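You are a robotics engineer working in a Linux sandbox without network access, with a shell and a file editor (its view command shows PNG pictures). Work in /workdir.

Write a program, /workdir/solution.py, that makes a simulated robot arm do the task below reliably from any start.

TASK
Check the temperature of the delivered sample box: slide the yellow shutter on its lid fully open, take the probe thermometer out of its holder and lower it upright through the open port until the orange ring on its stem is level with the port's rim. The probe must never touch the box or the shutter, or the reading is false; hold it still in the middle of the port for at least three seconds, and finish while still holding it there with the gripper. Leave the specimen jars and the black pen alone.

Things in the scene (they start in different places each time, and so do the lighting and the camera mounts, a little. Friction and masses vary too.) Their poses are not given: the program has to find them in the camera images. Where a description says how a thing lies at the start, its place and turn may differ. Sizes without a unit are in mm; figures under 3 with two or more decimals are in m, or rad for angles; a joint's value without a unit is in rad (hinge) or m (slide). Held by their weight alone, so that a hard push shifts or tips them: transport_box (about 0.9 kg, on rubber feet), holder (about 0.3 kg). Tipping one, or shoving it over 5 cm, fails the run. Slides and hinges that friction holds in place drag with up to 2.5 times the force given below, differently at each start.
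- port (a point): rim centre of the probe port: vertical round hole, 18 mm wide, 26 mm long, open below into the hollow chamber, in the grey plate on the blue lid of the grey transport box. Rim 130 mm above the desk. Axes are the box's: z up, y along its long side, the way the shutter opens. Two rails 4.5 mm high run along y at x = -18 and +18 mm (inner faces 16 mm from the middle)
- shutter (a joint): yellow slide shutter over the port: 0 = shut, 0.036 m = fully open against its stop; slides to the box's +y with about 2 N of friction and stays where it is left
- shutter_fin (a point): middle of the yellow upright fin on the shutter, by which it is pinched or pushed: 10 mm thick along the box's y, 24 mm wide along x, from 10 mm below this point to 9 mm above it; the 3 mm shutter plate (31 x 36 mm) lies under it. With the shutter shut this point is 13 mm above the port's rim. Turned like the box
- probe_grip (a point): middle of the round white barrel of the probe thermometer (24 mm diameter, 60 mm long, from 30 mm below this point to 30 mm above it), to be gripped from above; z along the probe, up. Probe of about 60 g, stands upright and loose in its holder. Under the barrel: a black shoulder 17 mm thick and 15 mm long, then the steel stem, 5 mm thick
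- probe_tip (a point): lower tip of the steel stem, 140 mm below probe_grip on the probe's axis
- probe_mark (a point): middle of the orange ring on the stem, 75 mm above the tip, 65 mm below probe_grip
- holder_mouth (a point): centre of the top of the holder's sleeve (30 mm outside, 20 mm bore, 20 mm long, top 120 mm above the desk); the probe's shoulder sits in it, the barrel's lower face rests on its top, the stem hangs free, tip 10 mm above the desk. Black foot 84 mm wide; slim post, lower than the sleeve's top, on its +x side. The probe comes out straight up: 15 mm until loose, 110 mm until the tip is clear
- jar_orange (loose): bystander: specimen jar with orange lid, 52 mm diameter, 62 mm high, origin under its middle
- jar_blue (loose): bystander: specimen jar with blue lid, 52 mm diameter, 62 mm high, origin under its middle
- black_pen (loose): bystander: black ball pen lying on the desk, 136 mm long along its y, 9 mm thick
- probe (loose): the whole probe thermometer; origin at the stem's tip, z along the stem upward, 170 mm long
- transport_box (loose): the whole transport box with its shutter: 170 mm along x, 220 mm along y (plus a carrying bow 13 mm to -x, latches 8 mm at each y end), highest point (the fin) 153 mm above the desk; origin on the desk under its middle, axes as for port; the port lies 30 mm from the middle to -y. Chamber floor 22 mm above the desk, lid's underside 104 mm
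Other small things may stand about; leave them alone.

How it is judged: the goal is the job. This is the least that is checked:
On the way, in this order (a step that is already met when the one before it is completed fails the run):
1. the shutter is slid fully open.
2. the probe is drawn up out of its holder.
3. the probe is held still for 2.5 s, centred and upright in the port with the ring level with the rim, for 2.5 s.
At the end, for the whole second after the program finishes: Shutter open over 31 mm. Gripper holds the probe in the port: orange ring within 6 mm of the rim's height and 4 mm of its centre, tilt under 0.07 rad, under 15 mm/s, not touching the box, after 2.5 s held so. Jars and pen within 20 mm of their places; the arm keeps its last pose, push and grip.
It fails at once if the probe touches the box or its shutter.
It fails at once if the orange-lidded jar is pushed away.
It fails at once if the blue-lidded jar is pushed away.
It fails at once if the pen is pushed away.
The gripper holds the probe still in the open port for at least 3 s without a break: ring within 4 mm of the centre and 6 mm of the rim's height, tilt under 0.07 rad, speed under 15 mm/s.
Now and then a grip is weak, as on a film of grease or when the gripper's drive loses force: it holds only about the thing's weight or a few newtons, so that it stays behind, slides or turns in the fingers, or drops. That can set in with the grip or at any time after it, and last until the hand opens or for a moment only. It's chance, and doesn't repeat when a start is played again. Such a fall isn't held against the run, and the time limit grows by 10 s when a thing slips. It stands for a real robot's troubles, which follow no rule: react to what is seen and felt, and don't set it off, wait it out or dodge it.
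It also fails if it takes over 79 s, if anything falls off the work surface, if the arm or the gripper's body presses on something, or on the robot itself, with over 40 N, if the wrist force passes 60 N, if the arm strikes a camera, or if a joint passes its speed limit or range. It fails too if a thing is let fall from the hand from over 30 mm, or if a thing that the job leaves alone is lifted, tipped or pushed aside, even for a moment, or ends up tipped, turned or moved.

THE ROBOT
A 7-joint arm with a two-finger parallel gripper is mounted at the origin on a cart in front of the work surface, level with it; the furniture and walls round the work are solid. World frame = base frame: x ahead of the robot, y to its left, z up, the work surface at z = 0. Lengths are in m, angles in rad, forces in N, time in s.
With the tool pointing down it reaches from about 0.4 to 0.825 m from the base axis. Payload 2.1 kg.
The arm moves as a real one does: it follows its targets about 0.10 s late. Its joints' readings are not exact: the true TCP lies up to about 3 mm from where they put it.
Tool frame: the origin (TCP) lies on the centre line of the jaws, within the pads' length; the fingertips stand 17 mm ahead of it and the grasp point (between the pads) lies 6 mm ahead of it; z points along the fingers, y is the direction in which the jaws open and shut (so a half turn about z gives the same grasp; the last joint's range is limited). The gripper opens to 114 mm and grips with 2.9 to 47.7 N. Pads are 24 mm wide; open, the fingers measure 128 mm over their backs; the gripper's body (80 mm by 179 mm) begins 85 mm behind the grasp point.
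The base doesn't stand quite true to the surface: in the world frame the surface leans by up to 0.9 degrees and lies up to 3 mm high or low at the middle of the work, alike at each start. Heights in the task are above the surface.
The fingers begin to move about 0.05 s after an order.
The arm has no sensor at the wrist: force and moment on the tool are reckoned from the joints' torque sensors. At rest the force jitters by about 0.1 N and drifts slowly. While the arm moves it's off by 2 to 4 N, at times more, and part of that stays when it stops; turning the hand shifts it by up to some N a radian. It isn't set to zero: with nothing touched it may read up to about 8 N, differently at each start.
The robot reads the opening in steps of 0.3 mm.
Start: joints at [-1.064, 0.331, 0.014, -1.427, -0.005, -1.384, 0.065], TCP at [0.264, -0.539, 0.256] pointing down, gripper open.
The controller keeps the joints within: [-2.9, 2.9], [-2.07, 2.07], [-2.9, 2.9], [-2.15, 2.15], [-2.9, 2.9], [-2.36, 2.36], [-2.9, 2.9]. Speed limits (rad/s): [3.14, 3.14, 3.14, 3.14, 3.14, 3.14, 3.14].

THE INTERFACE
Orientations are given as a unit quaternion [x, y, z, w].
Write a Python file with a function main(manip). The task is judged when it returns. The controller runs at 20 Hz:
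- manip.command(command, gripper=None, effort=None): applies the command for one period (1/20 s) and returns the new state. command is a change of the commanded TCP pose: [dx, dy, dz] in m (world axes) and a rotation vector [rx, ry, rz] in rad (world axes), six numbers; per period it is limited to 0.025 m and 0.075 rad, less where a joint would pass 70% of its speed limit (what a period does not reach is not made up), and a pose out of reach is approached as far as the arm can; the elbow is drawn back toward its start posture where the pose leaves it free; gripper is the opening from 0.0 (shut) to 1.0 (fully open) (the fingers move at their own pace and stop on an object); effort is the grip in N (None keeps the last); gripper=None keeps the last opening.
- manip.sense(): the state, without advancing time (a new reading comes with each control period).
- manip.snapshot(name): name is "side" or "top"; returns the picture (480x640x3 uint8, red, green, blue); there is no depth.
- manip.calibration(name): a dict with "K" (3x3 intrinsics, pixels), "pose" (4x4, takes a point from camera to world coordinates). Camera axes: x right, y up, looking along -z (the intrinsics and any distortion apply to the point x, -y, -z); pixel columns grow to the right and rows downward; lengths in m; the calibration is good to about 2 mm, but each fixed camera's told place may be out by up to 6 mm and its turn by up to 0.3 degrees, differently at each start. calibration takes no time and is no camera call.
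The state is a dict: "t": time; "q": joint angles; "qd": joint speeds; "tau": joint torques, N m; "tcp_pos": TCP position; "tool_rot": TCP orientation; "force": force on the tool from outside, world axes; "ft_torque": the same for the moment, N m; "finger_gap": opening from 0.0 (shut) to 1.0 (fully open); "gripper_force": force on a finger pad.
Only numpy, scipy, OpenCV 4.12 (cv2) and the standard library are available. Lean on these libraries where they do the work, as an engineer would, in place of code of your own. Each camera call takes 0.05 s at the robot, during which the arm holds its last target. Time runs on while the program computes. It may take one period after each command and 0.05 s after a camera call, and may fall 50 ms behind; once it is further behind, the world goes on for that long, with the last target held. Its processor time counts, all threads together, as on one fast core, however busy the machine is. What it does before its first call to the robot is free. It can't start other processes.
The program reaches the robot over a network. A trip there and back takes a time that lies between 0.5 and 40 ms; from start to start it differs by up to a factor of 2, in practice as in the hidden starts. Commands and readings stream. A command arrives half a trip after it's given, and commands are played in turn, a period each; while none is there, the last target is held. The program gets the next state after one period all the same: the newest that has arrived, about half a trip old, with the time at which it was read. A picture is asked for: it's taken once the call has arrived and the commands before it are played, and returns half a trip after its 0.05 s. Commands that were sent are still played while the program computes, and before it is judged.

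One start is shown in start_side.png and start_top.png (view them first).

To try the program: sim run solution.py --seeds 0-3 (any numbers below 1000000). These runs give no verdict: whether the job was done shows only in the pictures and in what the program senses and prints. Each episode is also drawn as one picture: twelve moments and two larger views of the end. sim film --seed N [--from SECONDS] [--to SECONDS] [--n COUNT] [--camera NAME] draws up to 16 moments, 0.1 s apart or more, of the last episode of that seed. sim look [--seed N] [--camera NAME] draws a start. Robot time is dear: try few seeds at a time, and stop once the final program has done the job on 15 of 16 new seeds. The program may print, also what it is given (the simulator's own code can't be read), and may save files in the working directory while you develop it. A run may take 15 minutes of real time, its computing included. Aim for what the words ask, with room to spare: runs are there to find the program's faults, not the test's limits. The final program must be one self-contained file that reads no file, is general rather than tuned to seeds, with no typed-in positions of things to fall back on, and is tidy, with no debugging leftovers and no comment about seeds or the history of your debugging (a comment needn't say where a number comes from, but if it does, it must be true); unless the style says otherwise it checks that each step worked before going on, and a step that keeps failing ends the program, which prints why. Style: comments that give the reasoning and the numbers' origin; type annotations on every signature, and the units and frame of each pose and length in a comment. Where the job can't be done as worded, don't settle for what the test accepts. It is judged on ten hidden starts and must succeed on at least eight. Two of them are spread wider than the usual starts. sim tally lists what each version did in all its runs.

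View /workdir/start_side.png

View /workdir/start_top.png

```bash
cd /workdir; ls -la; sim --help; nproc; python3 -c "import numpy, scipy, cv2; print(numpy.__version__, scipy.__version__, cv2.__version__)"
```

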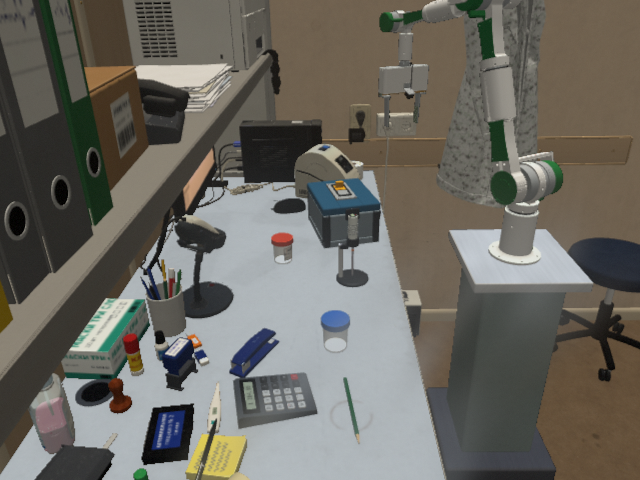

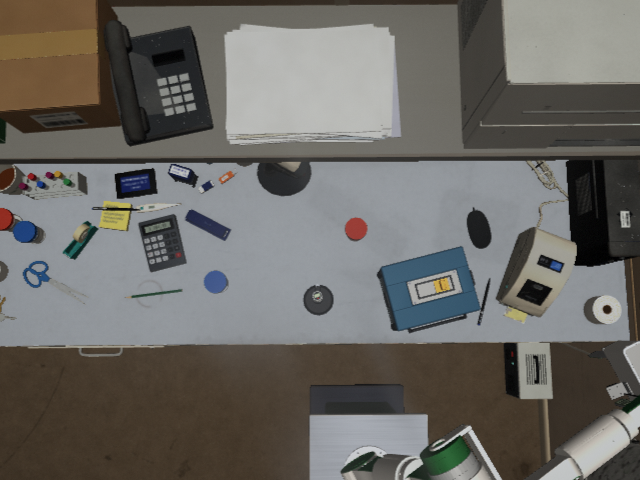

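```text
total 772
drwxr-xr-x  3 agent agent   4096 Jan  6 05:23 .
drwxr-xr-x 23 root  root    4096 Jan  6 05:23 ..
drwxr-xr-x  2 agent agent   4096 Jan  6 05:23 pics
-rw-r--r--  1 agent agent 412866 Jan  1  1970 start_side.png
-rw-r--r--  1 agent agent 363563 Jan  1  1970 start_top.png
usage: sim [-h] {run,look,film,tally} ...

positional arguments:
  {run,look,film,tally}

options:
  -h, --help            show this help message and exit
4
2.3.5 1.16.1 4.12.0
```

```bash
cd /workdir; for c in run look film tally; do sim $c --help; done; ls pics; sim tally
```

```text
usage: sim run [-h] [--seeds SEEDS] [--film] program

positional arguments:
  program

options:
  -h, --help     show this help message and exit
  --seeds SEEDS
  --film
usage: sim look [-h] [--seed SEED] [--camera CAMERA]

options:
  -h, --help       show this help message and exit
  --seed SEED
  --camera CAMERA
usage: sim film [-h] [--seed SEED] [--from START] [--to STOP] [--n N]
                [--camera CAMERA]

options:
  -h, --help       show this help message and exit
  --seed SEED
  --from START
  --to STOP
  --n N
  --camera CAMERA
usage: sim tally [-h] [program]

positional arguments:
  program

options:
  -h, --help  show this help message and exit
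no runs yet
```

```bash
cd /workdir; mkdir -p data; cat > grab.py <<'E'
import numpy as np, cv2, time, pickle, os
def main(manip):
    s=manip.sense()
    d={'s':s}
    for n in('side','top'):
        d[n]=[manip.snapshot(n) for i in range(2)]
        d['c'+n]=manip.calibration(n)
    k=len([f for f in os.listdir('data') if f.startswith('s')])
    pickle.dump(d,open('data/s_%d.pkl'%time.time_ns(),'wb'))
    print(s); print(d['cside'],d['ctop'])
E
time sim run grab.py --seeds 0-1; ls data pics; sim look --seed 2; sim look --seed 2 --camera foo
```

```text
seed 0: ran (1.54 s)
  peaks (forces smoothed over 0.04 s; joint_speed as a share of its limit): {'wrist_N': 0.32, 'joint_speed': 0.01}
  printed:
    {'t': 0.0, 'q': array([-1.06540199e+00,  3.34745085e-01,  1.72413218e-02, -1.43142256e+00,
           -2.04585334e-04, -1.38356544e+00,  6.46866186e-02]), 'qd': array([-0.01538339,  0.00289558, -0.00028135, -0.00373159,  0.00555961,
            0.0009514 , -0.00013537]), 'tau': array([ -1.44459117, -20.932478  ,  -2.17595357,  11.48662698,
            -1.11491971,  -0.11195224,   0.13310992]), 'tcp_pos': array([ 0.26545207, -0.5365238 ,  0.25093802]), 'tool_rot': array([ 0.84890285, -0.52852636, -0.00227576, -0.00431985]), 'force': array([ 1.99649772,  1.73396218, -2.77021502]), 'ft_torque': array([ 0.26550082, -0.20958352,  0.05954113]), 'gripper_force': 0.0, 'finger_gap': 1.0000176149374669}
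    {'K': array([[514.67394168,   0.        , 322.74632485],
           [  0.        , 514.67394168, 232.78493575],
           [  0.        ,   0.        ,   1.        ]]), 'pose': array([[-0.9995899 ,  0.00508693, -0.02818088,  0.50106416],
           [-0.02760528, -0.43286247,  0.9010372 ,  1.29077148],
           [-0.00761493,  0.90144562,  0.43282538,  0.68489733],
           [ 0.        ,  0.        ,  0.        ,  1.        ]])} {'K': array([[580.83444494,   0.        , 328.12452574],
           [  0.        , 580.83444494, 257.36971259],
           [  0.        ,   0.        ,   1.        ]]), 'pose': array([[ 0.00267363,  0.9939747 , -0.1095771 ,  0.39268322],
           [-0.99997778,  0.00332655,  0.00577616,  0.12796937],
           [ 0.00610587,  0.10955922,  0.99396152,  1.60027934],
           [ 0.        ,  0.        ,  0.        ,  1.        ]])}
seed 1: ran (1.58 s)
  peaks (forces smoothed over 0.04 s; joint_speed as a share of its limit): {'wrist_N': 0.32, 'joint_speed': 0.01}
  printed:
    {'t': 0.0, 'q': array([-1.06540060e+00,  3.34746353e-01,  1.72393921e-02, -1.43142393e+00,
           -2.04194469e-04, -1.38356178e+00,  6.46838837e-02]), 'qd': array([-0.01522724,  0.00329215,  0.00175595, -0.00280781,  0.00569365,
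            0.00014085,  0.00017055]), 'tau': array([ 1.23805483e+00, -2.02153751e+01,  3.76267097e-02,  9.81006194e+00,
           -4.57086733e-02, -6.60785960e-01,  3.06815258e-04]), 'tcp_pos': array([ 0.26545223, -0.53652431,  0.2509367 ]), 'tool_rot': array([ 0.84890343, -0.52852543, -0.00227536, -0.00431951]), 'force': array([-0.32287525, -3.15266547, -0.75479889]), 'ft_torque': array([-0.01963329,  0.01294556, -0.06624915]), 'gripper_force': 0.0, 'finger_gap': 1.0000176149374669}
    {'K': array([[514.67394168,   0.        , 322.74632485],
           [  0.        , 514.67394168, 232.78493575],
           [  0.        ,   0.        ,   1.        ]]), 'pose': array([[-0.99992544,  0.00277678, -0.01189105,  0.51874943],
           [-0.01187143, -0.44910074,  0.89340226,  1.29586574],
           [-0.0028595 ,  0.89347681,  0.44910022,  0.70799911],
           [ 0.        ,  0.        ,  0.        ,  1.        ]])} {'K': array([[580.83444494,   0.        , 328.12452574],
           [  0.        , 580.83444494, 257.36971259],
           [  0.        ,   0.        ,   1.        ]]), 'pose': array([[-0.01921588,  0.99592819, -0.08807831,  0.39243962],
           [-0.99978285, -0.01843019,  0.00972501,  0.117259  ],
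           [ 0.00806212,  0.08824606,  0.99606608,  1.59584407],
           [ 0.        ,  0.        ,  0.        ,  1.        ]])}
2 run
data:
s_1799213159276785043.pkl
s_1799213159383146629.pkl

pics:
picture: /workdir/pics/look_1.png

real	0m7.322s
user	0m0.033s
sys	0m0.000s
refused: cameras: side, top
```

```bash
cd /workdir; sim run grab.py --seeds 2-11 | grep -E "^seed"; cat > view.py <<'E'
import pickle,glob,cv2,numpy as np
fs=sorted(glob.glob('data/s_*.pkl'))
T=[];S=[]
for f in fs:
    d=pickle.load(open(f,'rb'))
    T.append(cv2.resize(d['top'][0][150:380,180:560],None,fx=1.4,fy=1.4,interpolation=cv2.INTER_CUBIC)); S.append(cv2.resize(d['side'][0][130:380,200:450],None,fx=1.6,fy=1.6,interpolation=cv2.INTER_CUBIC))
    print(np.abs(d['top'][0].astype(int)-d['top'][1]).mean(), d['ctop']['pose'][:3,3], d['cside']['pose'][:3,3])
cv2.imwrite('T.png',np.vstack([np.hstack(T[i:i+3]) for i in range(0,12,3)])[...,::-1])
cv2.imwrite('S.png',np.vstack([np.hstack(S[i:i+4]) for i in range(0,12,4)])[...,::-1])
E
python3 view.py
```

View /workdir/T.png

View /workdir/S.png

```text
seed 2: ran (1.57 s)
seed 3: ran (1.58 s)
seed 4: ran (1.57 s)
seed 5: ran (1.55 s)
seed 6: ran (1.57 s)
seed 7: ran (1.57 s)
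seed 8: ran (1.57 s)
seed 9: ran (1.56 s)
seed 10: ran (1.57 s)
seed 11: ran (1.57 s)
0.7912185329861111 [0.39268322 0.12796937 1.60027934] [0.50106416 1.29077148 0.68489733]
0.811474609375 [0.39243962 0.117259   1.59584407] [0.51874943 1.29586574 0.70799911]
0.8012337239583334 [0.37884015 0.10986265 1.62480689] [0.52380666 1.2907913  0.7030861 ]
0.8181868489583334 [0.36783663 0.11614661 1.6238848 ] [0.53064286 1.28643224 0.69286295]
0.8034461805555555 [0.3940677  0.10941384 1.61965796] [0.50074483 1.28832018 0.69989606]
0.8168240017361111 [0.3943085  0.11644148 1.59236583] [0.50871981 1.29715218 0.70915967]
0.8125390625 [0.37571363 0.09820626 1.62114389] [0.50381192 1.2850561  0.71030887]
0.8118359375 [0.36465672 0.11121431 1.62215258] [0.51883137 1.27152465 0.69278848]
0.8156640625 [0.39314269 0.12746744 1.59139356] [0.50242225 1.27145811 0.67852774]
0.8194650607638889 [0.36804159 0.12283339 1.61497124] [0.52880954 1.29987928 0.70091486]
0.7925520833333334 [0.38179582 0.11206188 1.62628034] [0.515672   1.31102137 0.68459094]
0.8086751302083334 [0.36995786 0.11416348 1.59388864] [0.50635108 1.28810341 0.68993193]
```

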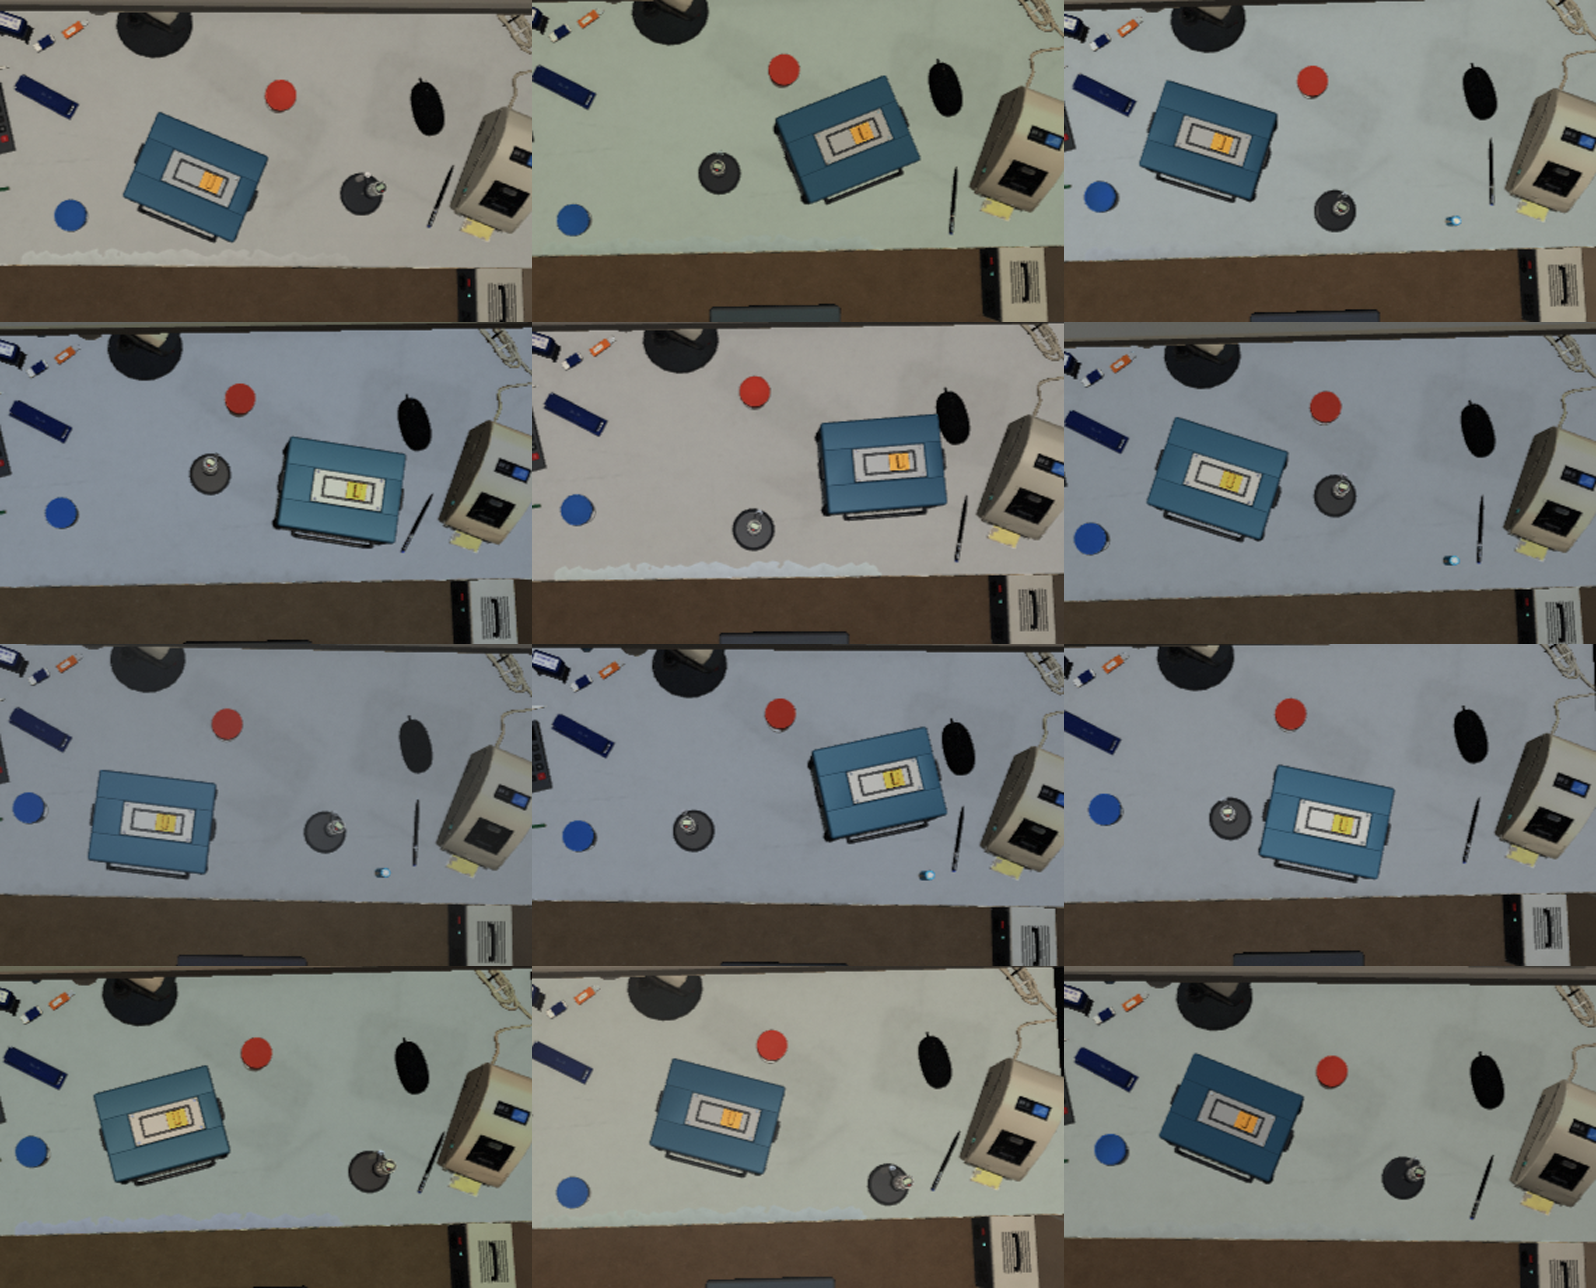

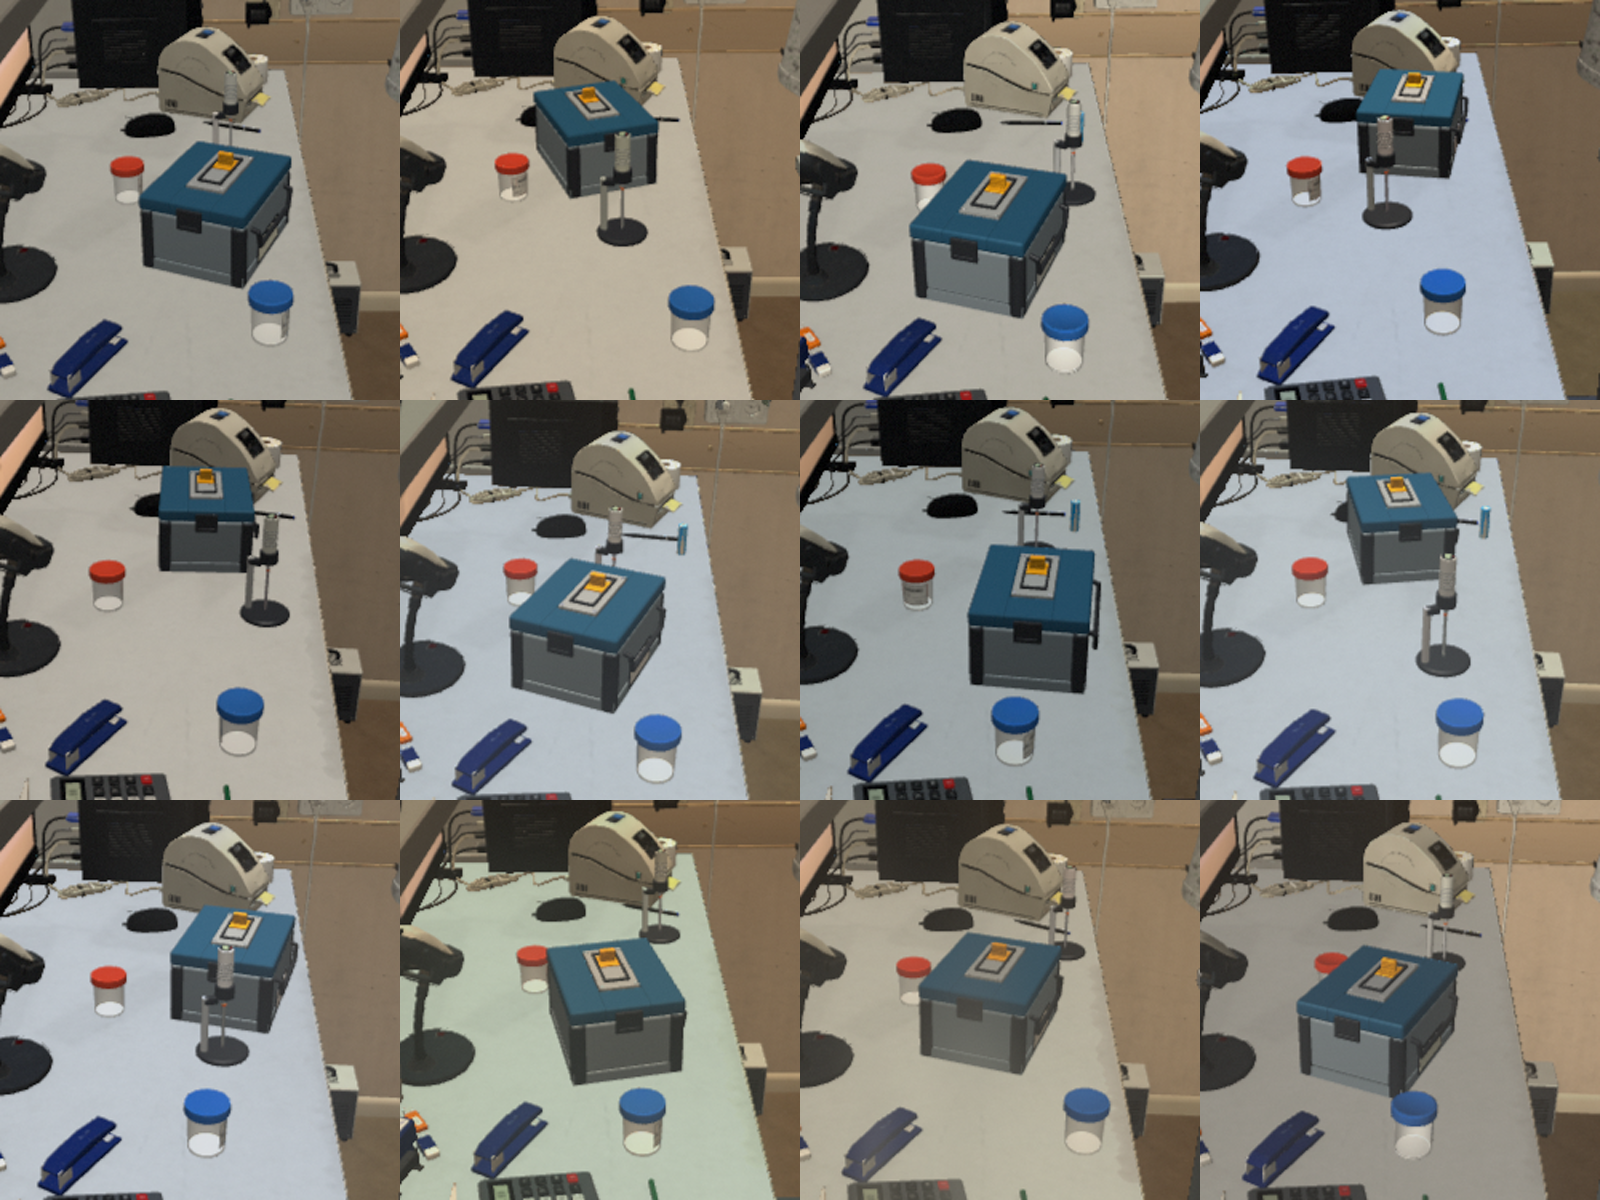

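```bash
cd /workdir; cat > view2.py <<'E'
import pickle,glob,cv2,numpy as np
fs=sorted(glob.glob('data/s_*.pkl'))
def z(im,x,y,r=50,f=8): return cv2.resize(im[y-r:y+r,x-r:x+r],None,fx=f,fy=f,interpolation=cv2.INTER_CUBIC)
d=pickle.load(open(fs[2],'rb')); e=pickle.load(open(fs[8],'rb'))
a=np.hstack([z(d['top'][0],283,250),z(d['top'][0],374,300,25,16)])
b=np.hstack([z(d['side'][0],325,250),z(e['side'][0],342,240)])
cv2.imwrite('Z.png',np.vstack([a,b])[...,::-1])
E
python3 view2.py
```

View /workdir/Z.png

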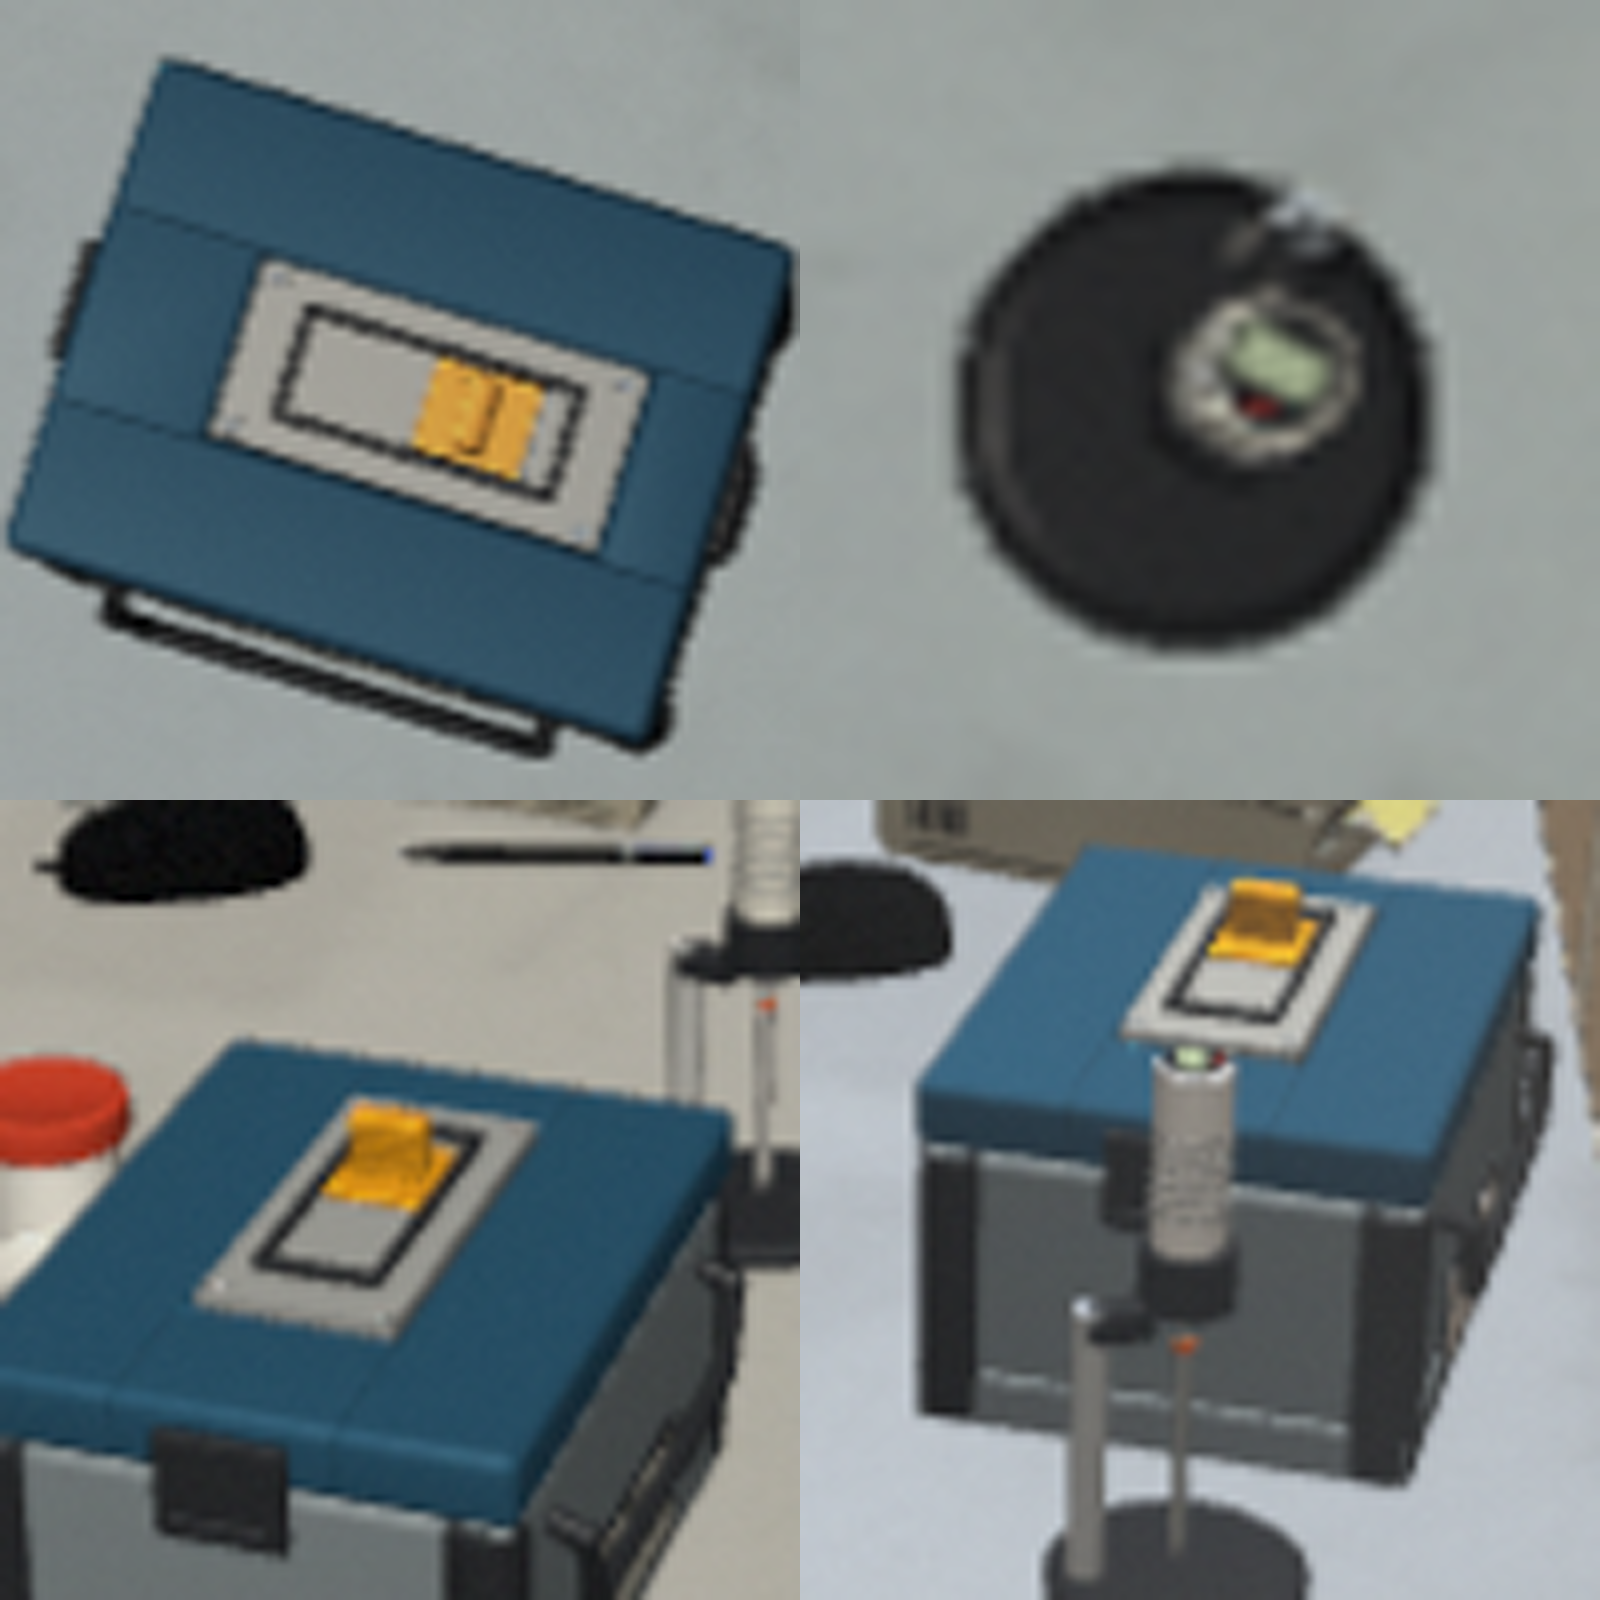

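```bash
cd /workdir; cat > v1.py <<'E'
import pickle,glob,cv2,numpy as np
fs=sorted(glob.glob('data/s_*.pkl'))
def proj(c,P):
    T=c['pose'];p=(P-T[:3,3])@T[:3,:3];p=p*[1,-1,-1];return (p[...,:2]/p[...,2:])*c['K'][0,0]+c['K'][:2,2]
def back(c,uv,z):
    T=c['pose'];uv=np.atleast_2d(uv);r=np.c_[(uv-c['K'][:2,2])/c['K'][0,0],np.ones(len(uv))]*[1,-1,-1]@T[:3,:3].T
    return T[:3,3]+r*((z-T[2,3])/r[:,2])[:,None]
acc=[];ref=None
for f in fs:
    d=pickle.load(open(f,'rb'));im=np.mean(d['top'],0).astype(np.uint8);c=d['ctop']
    h=cv2.cvtColor(im,cv2.COLOR_RGB2HSV)
    m=cv2.inRange(h,(92,90,30),(110,255,255))
    cs,_=cv2.findContours(m,cv2.RETR_EXTERNAL,cv2.CHAIN_APPROX_NONE);k=max(cs,key=cv2.contourArea)
    P=back(c,k[:,0].astype(float),.127)[:,:2]
    (cx,cy),(w,hh),a=cv2.minAreaRect((P*1000).astype(np.float32))
    if w>hh:a-=90;w,hh=hh,w
    a=np.radians(a); mm=np.zeros_like(m);cv2.drawContours(mm,[k],0,255,-1)
    print(round(cx),round(cy),round(w),round(hh),round(a,2),np.percentile(h[(m>0)&(mm>0)],[5,50,95],axis=0).tolist(), np.median(h[340:345,250:400].reshape(-1,3),0),np.median(h[180:200,330:440].reshape(-1,3),0))
    g=np.mgrid[-100:100.1:.25,-130:130.1:.25].transpose(1,2,0)/1000
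    R=np.array([[np.cos(a),-np.sin(a)],[np.sin(a),np.cos(a)]])
    W=np.dstack([g@R.T+[cx/1e3,cy/1e3],np.full(g.shape[:2],.13)])
    uv=proj(c,W).astype(np.float32);r=cv2.remap(im,uv,None,cv2.INTER_CUBIC)
    gr=r[...,2].astype(np.float32)
    if ref is None:ref=gr
    else:
        mk=np.zeros(gr.shape,np.uint8);mk[240:560,200:840]=1
        _,M=cv2.findTransformECC(ref,gr,np.eye(2,3,dtype=np.float32),cv2.MOTION_EUCLIDEAN,(3,50,1e-5),mk,5)
        r=cv2.warpAffine(r,M,r.shape[1::-1],flags=cv2.INTER_LINEAR|cv2.WARP_INVERSE_MAP)
    acc.append(r)
A=np.mean(acc,0);cv2.imwrite('A.png',A[...,::-1].astype(np.uint8));np.save('A',A)
print('x profile (y=+15)');print([(i/4-100,int(A[i,560:620,0].mean())) for i in range(240,561,4)])
print('y profile');print([(i/4-130,int(A[380:420,i,0].mean()),int(A[380:420,i,2].mean())) for i in range(220,821,4)])
d=pickle.load(open(fs[0],'rb'))
for z in (.3,.35,.4,.45):print(z,back(d['ctop'],[320.,160.],z))
E
python3 v1.py
```

View /workdir/A.png

```text
508 142 168 219 -0.39 [[101.0, 119.0, 77.0], [101.0, 125.0, 99.0], [102.0, 136.0, 105.0]] [ 15. 105.  72.] [ 23.  19. 160.]
540 -93 167 219 0.36 [[99.0, 125.0, 69.0], [100.0, 127.0, 87.0], [100.0, 134.0, 89.0]] [ 15. 117.  74.] [ 44.  29. 160.]
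564 225 169 220 -0.33 [[101.0, 121.0, 71.0], [101.0, 131.0, 98.0], [102.0, 143.0, 106.0]] [ 15. 110.  76.] [ 77.  11. 163.]
510 -143 169 220 -0.17 [[99.0, 105.0, 78.0], [100.0, 113.0, 118.0], [100.0, 132.0, 126.0]] [17. 82. 64.] [106.  32. 152.]
549 -159 169 221 0.07 [[102.0, 109.0, 73.0], [102.0, 119.0, 110.0], [103.0, 139.0, 122.0]] [ 14. 103.  71.] [ 20.  14. 160.]
554 199 168 219 -0.34 [[101.0, 122.0, 78.0], [101.0, 129.0, 106.0], [102.0, 139.0, 112.0]] [104.  23. 136.] [104.  25. 146.]
481 198 168 218 -0.1 [[102.0, 108.0, 86.0], [102.0, 113.0, 115.0], [103.0, 119.0, 118.0]] [17. 76. 65.] [104.  24. 143.]
571 -136 169 221 0.22 [[101.0, 119.0, 76.0], [102.0, 126.0, 114.0], [102.0, 144.0, 123.0]] [16. 83. 65.] [106.  26. 150.]
480 -15 169 219 -0.22 [[101.0, 120.0, 87.0], [102.0, 125.0, 123.0], [102.0, 138.0, 127.0]] [15. 84. 67.] [104.  20. 149.]
538 180 168 219 0.23 [[97.0, 91.0, 74.0], [98.0, 99.0, 105.0], [99.0, 119.0, 113.0]] [ 18. 110.  69.] [ 63.  17. 150.]
541 129 167 217 -0.28 [[100.0, 97.0, 87.0], [101.0, 104.0, 105.0], [101.0, 109.0, 115.0]] [15. 97. 83.] [ 30.  19. 166.]
553 183 168 219 -0.37 [[102.0, 145.0, 63.0], [102.0, 150.0, 79.0], [103.0, 154.0, 81.0]] [ 65.  11. 142.] [ 53.  14. 150.]
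x profile (y=+15)
[(-40.0, 55), (-39.0, 55), (-38.0, 55), (-37.0, 55), (-36.0, 56), (-35.0, 54), (-34.0, 49), (-33.0, 39), (-32.0, 31), (-31.0, 38), (-30.0, 67), (-29.0, 111), (-28.0, 148), (-27.0, 166), (-26.0, 171), (-25.0, 171), (-24.0, 171), (-23.0, 173), (-22.0, 173), (-21.0, 160), (-20.0, 134), (-19.0, 100), (-18.0, 73), (-17.0, 62), (-16.0, 72), (-15.0, 100), (-14.0, 135), (-13.0, 160), (-12.0, 170), (-11.0, 171), (-10.0, 170), (-9.0, 170), (-8.0, 170), (-7.0, 169), (-6.0, 169), (-5.0, 170), (-4.0, 169), (-3.0, 169), (-2.0, 169), (-1.0, 169), (0.0, 169), (1.0, 169), (2.0, 169), (3.0, 169), (4.0, 169), (5.0, 169), (6.0, 169), (7.0, 169), (8.0, 169), (9.0, 169), (10.0, 169), (11.0, 169), (12.0, 170), (13.0, 173), (14.0, 170), (15.0, 155), (16.0, 127), (17.0, 95), (18.0, 70), (19.0, 61), (20.0, 73), (21.0, 102), (22.0, 136), (23.0, 159), (24.0, 168), (25.0, 170), (26.0, 170), (27.0, 172), (28.0, 170), (29.0, 156), (30.0, 125), (31.0, 88), (32.0, 59), (33.0, 46), (34.0, 46), (35.0, 51), (36.0, 56), (37.0, 58), (38.0, 58), (39.0, 57), (40.0, 57)]
y profile
[(-75.0, 113, 118), (-74.0, 140, 137), (-73.0, 157, 150), (-72.0, 166, 158), (-71.0, 169, 160), (-70.0, 169, 161), (-69.0, 168, 160), (-68.0, 168, 160), (-67.0, 168, 160), (-66.0, 168, 160), (-65.0, 168, 160), (-64.0, 169, 161), (-63.0, 170, 162), (-62.0, 169, 161), (-61.0, 162, 154), (-60.0, 146, 139), (-59.0, 123, 117), (-58.0, 96, 93), (-57.0, 75, 74), (-56.0, 71, 69), (-55.0, 86, 83), (-54.0, 114, 109), (-53.0, 140, 133), (-52.0, 157, 149), (-51.0, 166, 158), (-50.0, 168, 161), (-49.0, 168, 159), (-48.0, 168, 152), (-47.0, 170, 141), (-46.0, 176, 125), (-45.0, 182, 109), (-44.0, 189, 93), (-43.0, 195, 80), (-42.0, 198, 73), (-41.0, 199, 69), (-40.0, 200, 69), (-39.0, 200, 70), (-38.0, 198, 69), (-37.0, 196, 68), (-36.0, 193, 66), (-35.0, 191, 64), (-34.0, 189, 62), (-33.0, 185, 61), (-32.0, 183, 61), (-31.0, 184, 61), (-30.0, 187, 63), (-29.0, 190, 65), (-28.0, 191, 65), (-27.0, 187, 62), (-26.0, 178, 58), (-25.0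, 170, 54), (-24.0, 166, 53), (-23.0, 170, 55), (-22.0, 177, 58), (-21.0, 186, 62), (-20.0, 192, 66), (-19.0, 196, 68), (-18.0, 199, 69), (-17.0, 200, 70), (-16.0, 200, 70), (-15.0, 201, 70), (-14.0, 201, 70), (-13.0, 199, 72), (-12.0, 195, 75), (-11.0, 188, 83), (-10.0, 179, 95), (-9.0, 171, 112), (-8.0, 166, 130), (-7.0, 164, 145), (-6.0, 165, 154), (-5.0, 167, 159), (-4.0, 169, 161), (-3.0, 169, 161), (-2.0, 169, 161), (-1.0, 169, 161), (0.0, 169, 161), (1.0, 169, 161), (2.0, 169, 161), (3.0, 169, 161), (4.0, 169, 161), (5.0, 169, 161), (6.0, 169, 161), (7.0, 169, 161), (8.0, 169, 161), (9.0, 169, 161), (10.0, 169, 161), (11.0, 169, 161), (12.0, 169, 161), (13.0, 169, 161), (14.0, 169, 161), (15.0, 169, 161), (16.0, 169, 161), (17.0, 169, 161), (18.0, 169, 161), (19.0, 169, 161), (20.0, 169, 161), (21.0, 169, 161), (22.0, 169, 161), (23.0, 169, 161), (24.0, 169, 161), (25.0, 169, 161), (26.0, 170, 161), (27.0, 170, 161), (28.0, 170, 162), (29.0, 171, 163), (30.0, 171, 163), (31.0, 164, 156), (32.0, 148, 141), (33.0, 124, 119), (34.0, 97, 94), (35.0, 75, 73), (36.0, 69, 68), (37.0, 85, 83), (38.0, 115, 110), (39.0, 142, 135), (40.0, 159, 152), (41.0, 167, 159), (42.0, 171, 163), (43.0, 171, 163), (44.0, 170, 162), (45.0, 170, 162), (46.0, 170, 162), (47.0, 170, 161), (48.0, 170, 161), (49.0, 170, 162), (50.0, 172, 163), (51.0, 172, 164), (52.0, 166, 158), (53.0, 150, 144), (54.0, 125, 124), (55.0, 96, 103), (56.0, 68, 88), (57.0, 50, 82), (58.0, 43, 86), (59.0, 46, 94), (60.0, 52, 102), (61.0, 55, 106), (62.0, 57, 107), (63.0, 57, 107), (64.0, 57, 107), (65.0, 56, 107), (66.0, 56, 107), (67.0, 57, 107), (68.0, 57, 107), (69.0, 57, 107), (70.0, 57, 107), (71.0, 57, 107), (72.0, 57, 107), (73.0, 57, 107), (74.0, 57, 107), (75.0, 57, 107)]
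0.3 [[0.76072843 0.13965554 0.3       ]]
0.35 [[0.74657588 0.13920617 0.35      ]]
0.4 [[0.73242334 0.1387568  0.4       ]]
0.45 [[0.7182708  0.13830743 0.45      ]]
```

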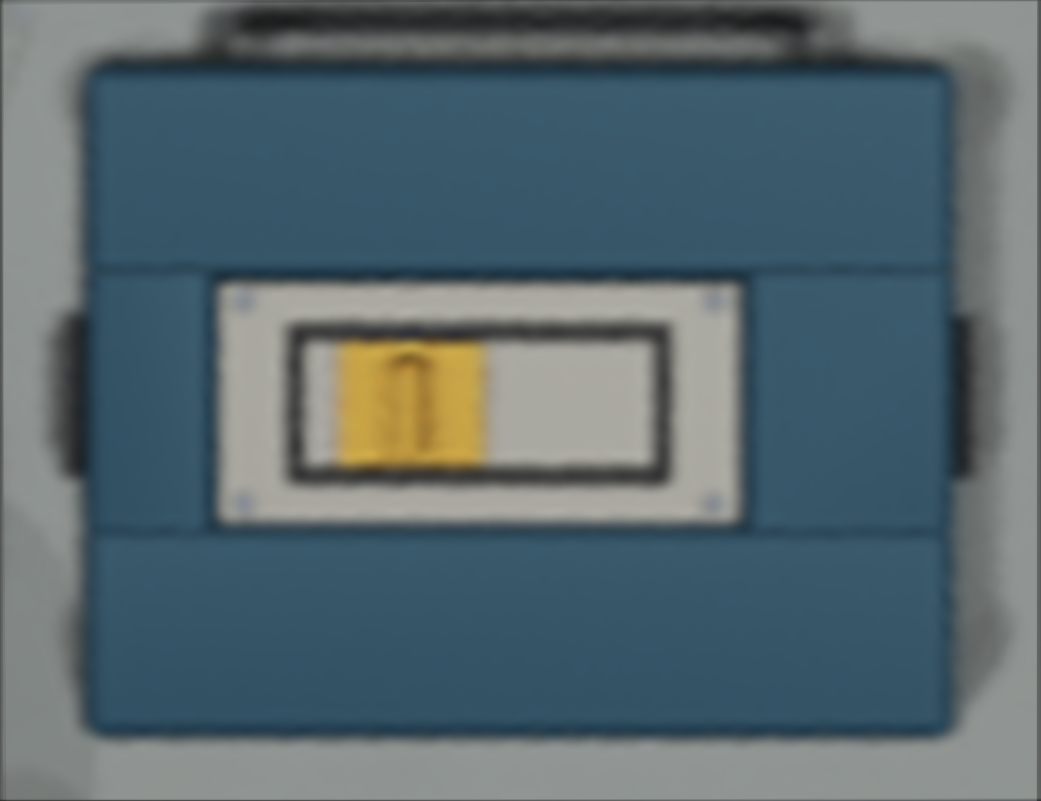

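```bash
cd /workdir; cat > vis.py <<'E'
from __future__ import annotations
import cv2, numpy as np
from typing import Any
from scipy.spatial.transform import Rotation
Array = np.ndarray
RIM_Z=.130
ZOOM=6
class Failure(Exception): pass

def turn(yaw: float) -> Array:
    return Rotation.from_euler("z", yaw).as_matrix()

class Camera:
    def __init__(self, calibration):
        self.K=np.array(calibration["K"],float); pose=np.array(calibration["pose"],float)
        self.place=pose[:3,3]; self.axes=pose[:3,:3]*[1,-1,-1]
    def project(self,points):
        h=(np.asarray(points)-self.place)@self.axes@self.K.T
        return h[...,:2]/h[...,2:]
    def ray(self,pixels):
        pixels=np.asarray(pixels,float)
        return np.concatenate([pixels,np.ones_like(pixels[...,:1])],-1)@np.linalg.inv(self.K).T@self.axes.T
    def on_level(self,pixels,z):
        r=self.ray(pixels); return self.place+r*(z-self.place[2])/r[...,2:]
    def aim(self,pixel,point):
        seen,true=self.ray(pixel),point-self.place
        self.axes=Rotation.align_vectors([true],[seen])[0].as_matrix()@self.axes

def block(x,y,z):
    return np.array([[a,b,c] for a in x for b in y for c in z])/1000
def drum(r,z):
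    a=np.linspace(0,2*np.pi,24,endpoint=False)
    return np.vstack([np.c_[r*np.cos(a),r*np.sin(a),np.full_like(a,h)] for h in z])/1000

def paint(cam,parts,corner,size):
    canvas=np.zeros((size[1]*ZOOM,size[0]*ZOOM,4),np.uint8)
    for pts,col in parts:
        uv=(cam.project(pts)-corner+.5)*ZOOM-.5
        cv2.fillConvexPoly(canvas,cv2.convexHull(np.round(uv*16).astype(np.int32)),(*col,255),shift=4)
    return cv2.GaussianBlur(canvas.astype(np.float32),(0,0),.55*ZOOM)
def enlarge(im,corner,size):
    p=cv2.getRectSubPix(im,tuple(int(s) for s in size),tuple(float(c) for c in corner+(size-1)/2))
    return cv2.resize(p,None,fx=ZOOM,fy=ZOOM,interpolation=cv2.INTER_CUBIC).astype(np.float32)
def match(im,cam,parts,reach):
    uv=cam.project(np.vstack([p for p,_ in parts]))
    corner=np.floor(uv.min(0)).astype(int);size=np.ceil(uv.max(0)).astype(int)-corner+1
    t=paint(cam,parts,corner,size)
    mask=(t[...,3]>245).astype(np.float32)
    s=cv2.matchTemplate(enlarge(im,corner-reach,size+2*reach),np.ascontiguousarray(t[...,:3]),cv2.TM_CCOEFF_NORMED,mask=mask)
    _,best,_,at=cv2.minMaxLoc(np.nan_to_num(s,nan=0,posinf=0,neginf=0))
    return np.array(at)/ZOOM-reach,best
BLUE,GREY,BLACK,YELLOW,WHITE=(52,88,108),(168,168,160),(40,40,40),(205,160,55),(170,165,155)
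def lid_parts(port,yaw,opening,frame=True):
    o=opening*1000
    P=[(block((-40,40),(-55,95),(-3,)),BLUE),(block((-30,30),(-45,85),(-2,0)),GREY),
       (block((-20,20),(-28,-24),(0,4.5)),BLACK),(block((-20,-16),(-28,68),(0,4.5)),BLACK),(block((16,20),(-28,68),(0,4.5)),BLACK),
       (drum(9,(0,)),BLACK),
       (block((-15.5,15.5),(o-18,o+18),(0,3)),YELLOW),(block((-20,20),(64,68),(0,4.5)),BLACK),(block((-12,12),(o-5,o+5),(3,22)),(170,125,35))]
    return [(p@turn(yaw).T+port,c) for p,c in P]
def find_box(im,cam):
    hsv=cv2.cvtColor(im,cv2.COLOR_RGB2HSV)
    m=cv2.inRange(hsv,(90,72,30),(110,255,255))
    m=cv2.morphologyEx(m,cv2.MORPH_OPEN,np.ones((3,3),np.uint8))
    cs,_=cv2.findContours(m,cv2.RETR_EXTERNAL,cv2.CHAIN_APPROX_NONE)
    res=[]
    for k in cs:
        if cv2.contourArea(k)<2000: continue
        (cx,cy),(w,h),a=cv2.minAreaRect(cam.on_level(k[:,0],.127)[:,:2].astype(np.float32))
        if w>h: a-=90;w,h=h,w
        for yaw in (np.radians(a),np.radians(a)+np.pi):
            port=np.array([cx,cy,RIM_Z])+turn(yaw)@[0,-.03,0]
            sh,sc=match(im,cam,lid_parts(port,yaw,0.003),4)
            res.append((sc,cam.on_level(cam.project(port)+sh,RIM_Z),(yaw+np.pi)%(2*np.pi)-np.pi,sh))
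    return max(res,key=lambda r:r[0])
def shutter_seen(im,cam,port,yaw):
    ys=np.arange(-.024,.064,.0005);xs=np.linspace(-.012,.012,7)
    g=np.stack(np.meshgrid(xs,ys,[.003]),-1)[:,:,0]@turn(yaw).T+port
    r=cv2.remap(im,cam.project(g).astype(np.float32),None,cv2.INTER_LINEAR).astype(float).mean(1)
    y=(r[:,0]-r[:,2])/(r[:,0]+r[:,2]+30); on=ys[y>.5*y.max()]
    return (on[0]+on[-1])/2,on[-1]-on[0]
def find_probe(im,cam):
    # desk seen square on at 2 mm a pixel
    xs,ys=np.arange(.3,.85,.002),np.arange(-.55,.55,.002)
    g=np.stack(np.meshgrid(xs,ys,[.008],indexing='ij'),-1)[:,:,0]
    flat=cv2.remap(im.max(2),cam.project(g).astype(np.float32),None,cv2.INTER_LINEAR).astype(np.float32)
    r=np.hypot(*np.mgrid[-26:27,-26:27])*2
    s=cv2.matchTemplate(flat,np.clip((r-42)/3+.5,0,1).astype(np.float32),cv2.TM_CCOEFF_NORMED,mask=((r>32)&(r<51)).astype(np.float32))
    s=np.nan_to_num(s,nan=0,posinf=0,neginf=0);out=[]
    for _ in range(3):
        _,b,_,(j,i)=cv2.minMaxLoc(s);cv2.circle(s,(j,i),15,0,-1);out.append((b,g[i+26,j+26]))
    return out
E
cat > v2.py <<'E'
from vis import *
import pickle,glob,time
tiles=[]
for f in sorted(glob.glob('data/s_*.pkl')):
    d=pickle.load(open(f,'rb'));top=Camera(d['ctop']);side=Camera(d['cside']);im=d['top'][0]
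    t=time.process_time();sc,port,yaw,sh=find_box(im,top);t1=time.process_time()-t
    op=shutter_seen(im,top,port,yaw)
    s2,sc2=match(d['side'][0],side,lid_parts(port,yaw,op[0]),14)
    o=find_probe(im,top)
    print(round(sc,2),port.round(4),round(yaw,3),sh.round(1),np.round(op,4),'side',s2.round(1),round(sc2,2),[(round(b,2),p[:2].round(3).tolist()) for b,p in o],round(t1,2))
    p=o[0][1].copy();p[2]=.18;uv=top.project(p);c=np.round(uv).astype(int)-12
    a=cv2.resize(enlarge(im,c,np.array([25,25])),None,fx=2,fy=2).clip(0,255).astype(np.uint8);cv2.circle(a,tuple(((uv-c+.5)*12).astype(int).tolist()),int(12*.012*580/1.43),(0,255,0),1);tiles.append(a)
cv2.imwrite('Z.png',np.vstack([np.hstack(tiles[i:i+4]) for i in (0,4,8)])[...,::-1])
top=Camera(d['ctop']);
E
python3 v2.py
```

View /workdir/Z.png

```text
0.94 [0.4968 0.1135 0.13  ] -0.39 [ 0.3 -0.3] [0.0005 0.035 ] side [1.5 4. ] 0.92 [(0.89, [0.484, -0.182]), (0.5, [0.47, -0.46]), (0.47, [0.432, 0.388])] 0.17
0.94 [ 0.5518 -0.1221  0.13  ] 0.36 [ 0.2 -0.3] [0.0043 0.0355] side [-1.  -1.2] 0.91 [(0.97, [0.49, 0.142]), (0.5, [0.462, -0.45]), (0.49, [0.414, 0.428])] 0.12
0.95 [0.5556 0.1964 0.13  ] -0.328 [ 0.  -0.3] [0.0035 0.035 ] side [-0.8  4.5] 0.93 [(0.97, [0.43, -0.014]), (0.51, [0.474, -0.456]), (0.48, [0.616, -0.068])] 0.12
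0.91 [ 0.5053 -0.1732  0.13  ] -0.174 [ 0.2 -0.3] [0.0048 0.0345] side [-0.7  1. ] 0.85 [(0.95, [0.558, 0.098]), (0.52, [0.702, 0.038]), (0.5, [0.48, -0.462])] 0.1
0.93 [ 0.5526 -0.1902  0.13  ] 0.068 [ 0.3 -0.5] [0.003 0.035] side [ 0.5 -1. ] 0.91 [(0.95, [0.434, 0.08]), (0.51, [0.486, 0.426]), (0.51, [0.468, -0.466])] 0.09
0.93 [0.5447 0.1711 0.13  ] -0.338 [-0.2 -0.3] [0.004 0.035] side [-3.2  0.7] 0.88 [(0.97, [0.524, -0.022]), (0.49, [0.46, -0.452]), (0.48, [0.794, 0.254])] 0.12
0.93 [0.4781 0.169  0.13  ] -0.096 [-0.2 -0.2] [0.005 0.034] side [0.2 1.8] 0.92 [(0.92, [0.476, -0.136]), (0.52, [0.47, -0.458]), (0.49, [0.612, -0.07])] 0.09
0.93 [ 0.5785 -0.166   0.13  ] 0.22 [ 0.2 -0.3] [0.004 0.035] side [0.2 3.2] 0.89 [(0.97, [0.486, 0.214]), (0.52, [0.476, -0.456]), (0.49, [0.718, 0.044])] 0.1
0.93 [ 0.4743 -0.0451  0.13  ] -0.217 [ 0.2 -0.2] [0.0025 0.034 ] side [-0.5  1.7] 0.89 [(0.97, [0.496, 0.162]), (0.49, [0.47, -0.462]), (0.47, [0.796, 0.248])] 0.11
0.92 [0.5457 0.1511 0.13  ] 0.23 [ 0.  -0.5] [0.0013 0.0355] side [0.5 0.2] 0.91 [(0.91, [0.444, -0.224]), (0.5, [0.47, -0.464]), (0.49, [0.492, 0.444])] 0.11
0.94 [0.5335 0.1002 0.13  ] -0.282 [-0.2 -0.3] [0.0038 0.0355] side [-0.7  2.5] 0.92 [(0.87, [0.408, -0.204]), (0.51, [0.468, -0.454]), (0.5, [0.418, 0.418])] 0.1
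0.95 [0.5436 0.1544 0.13  ] -0.374 [ 0.2 -0.5] [0.0015 0.035 ] side [-8.   0.3] 0.88 [(0.92, [0.452, -0.148]), (0.51, [0.46, -0.46]), (0.48, [0.796, 0.256])] 0.13
```

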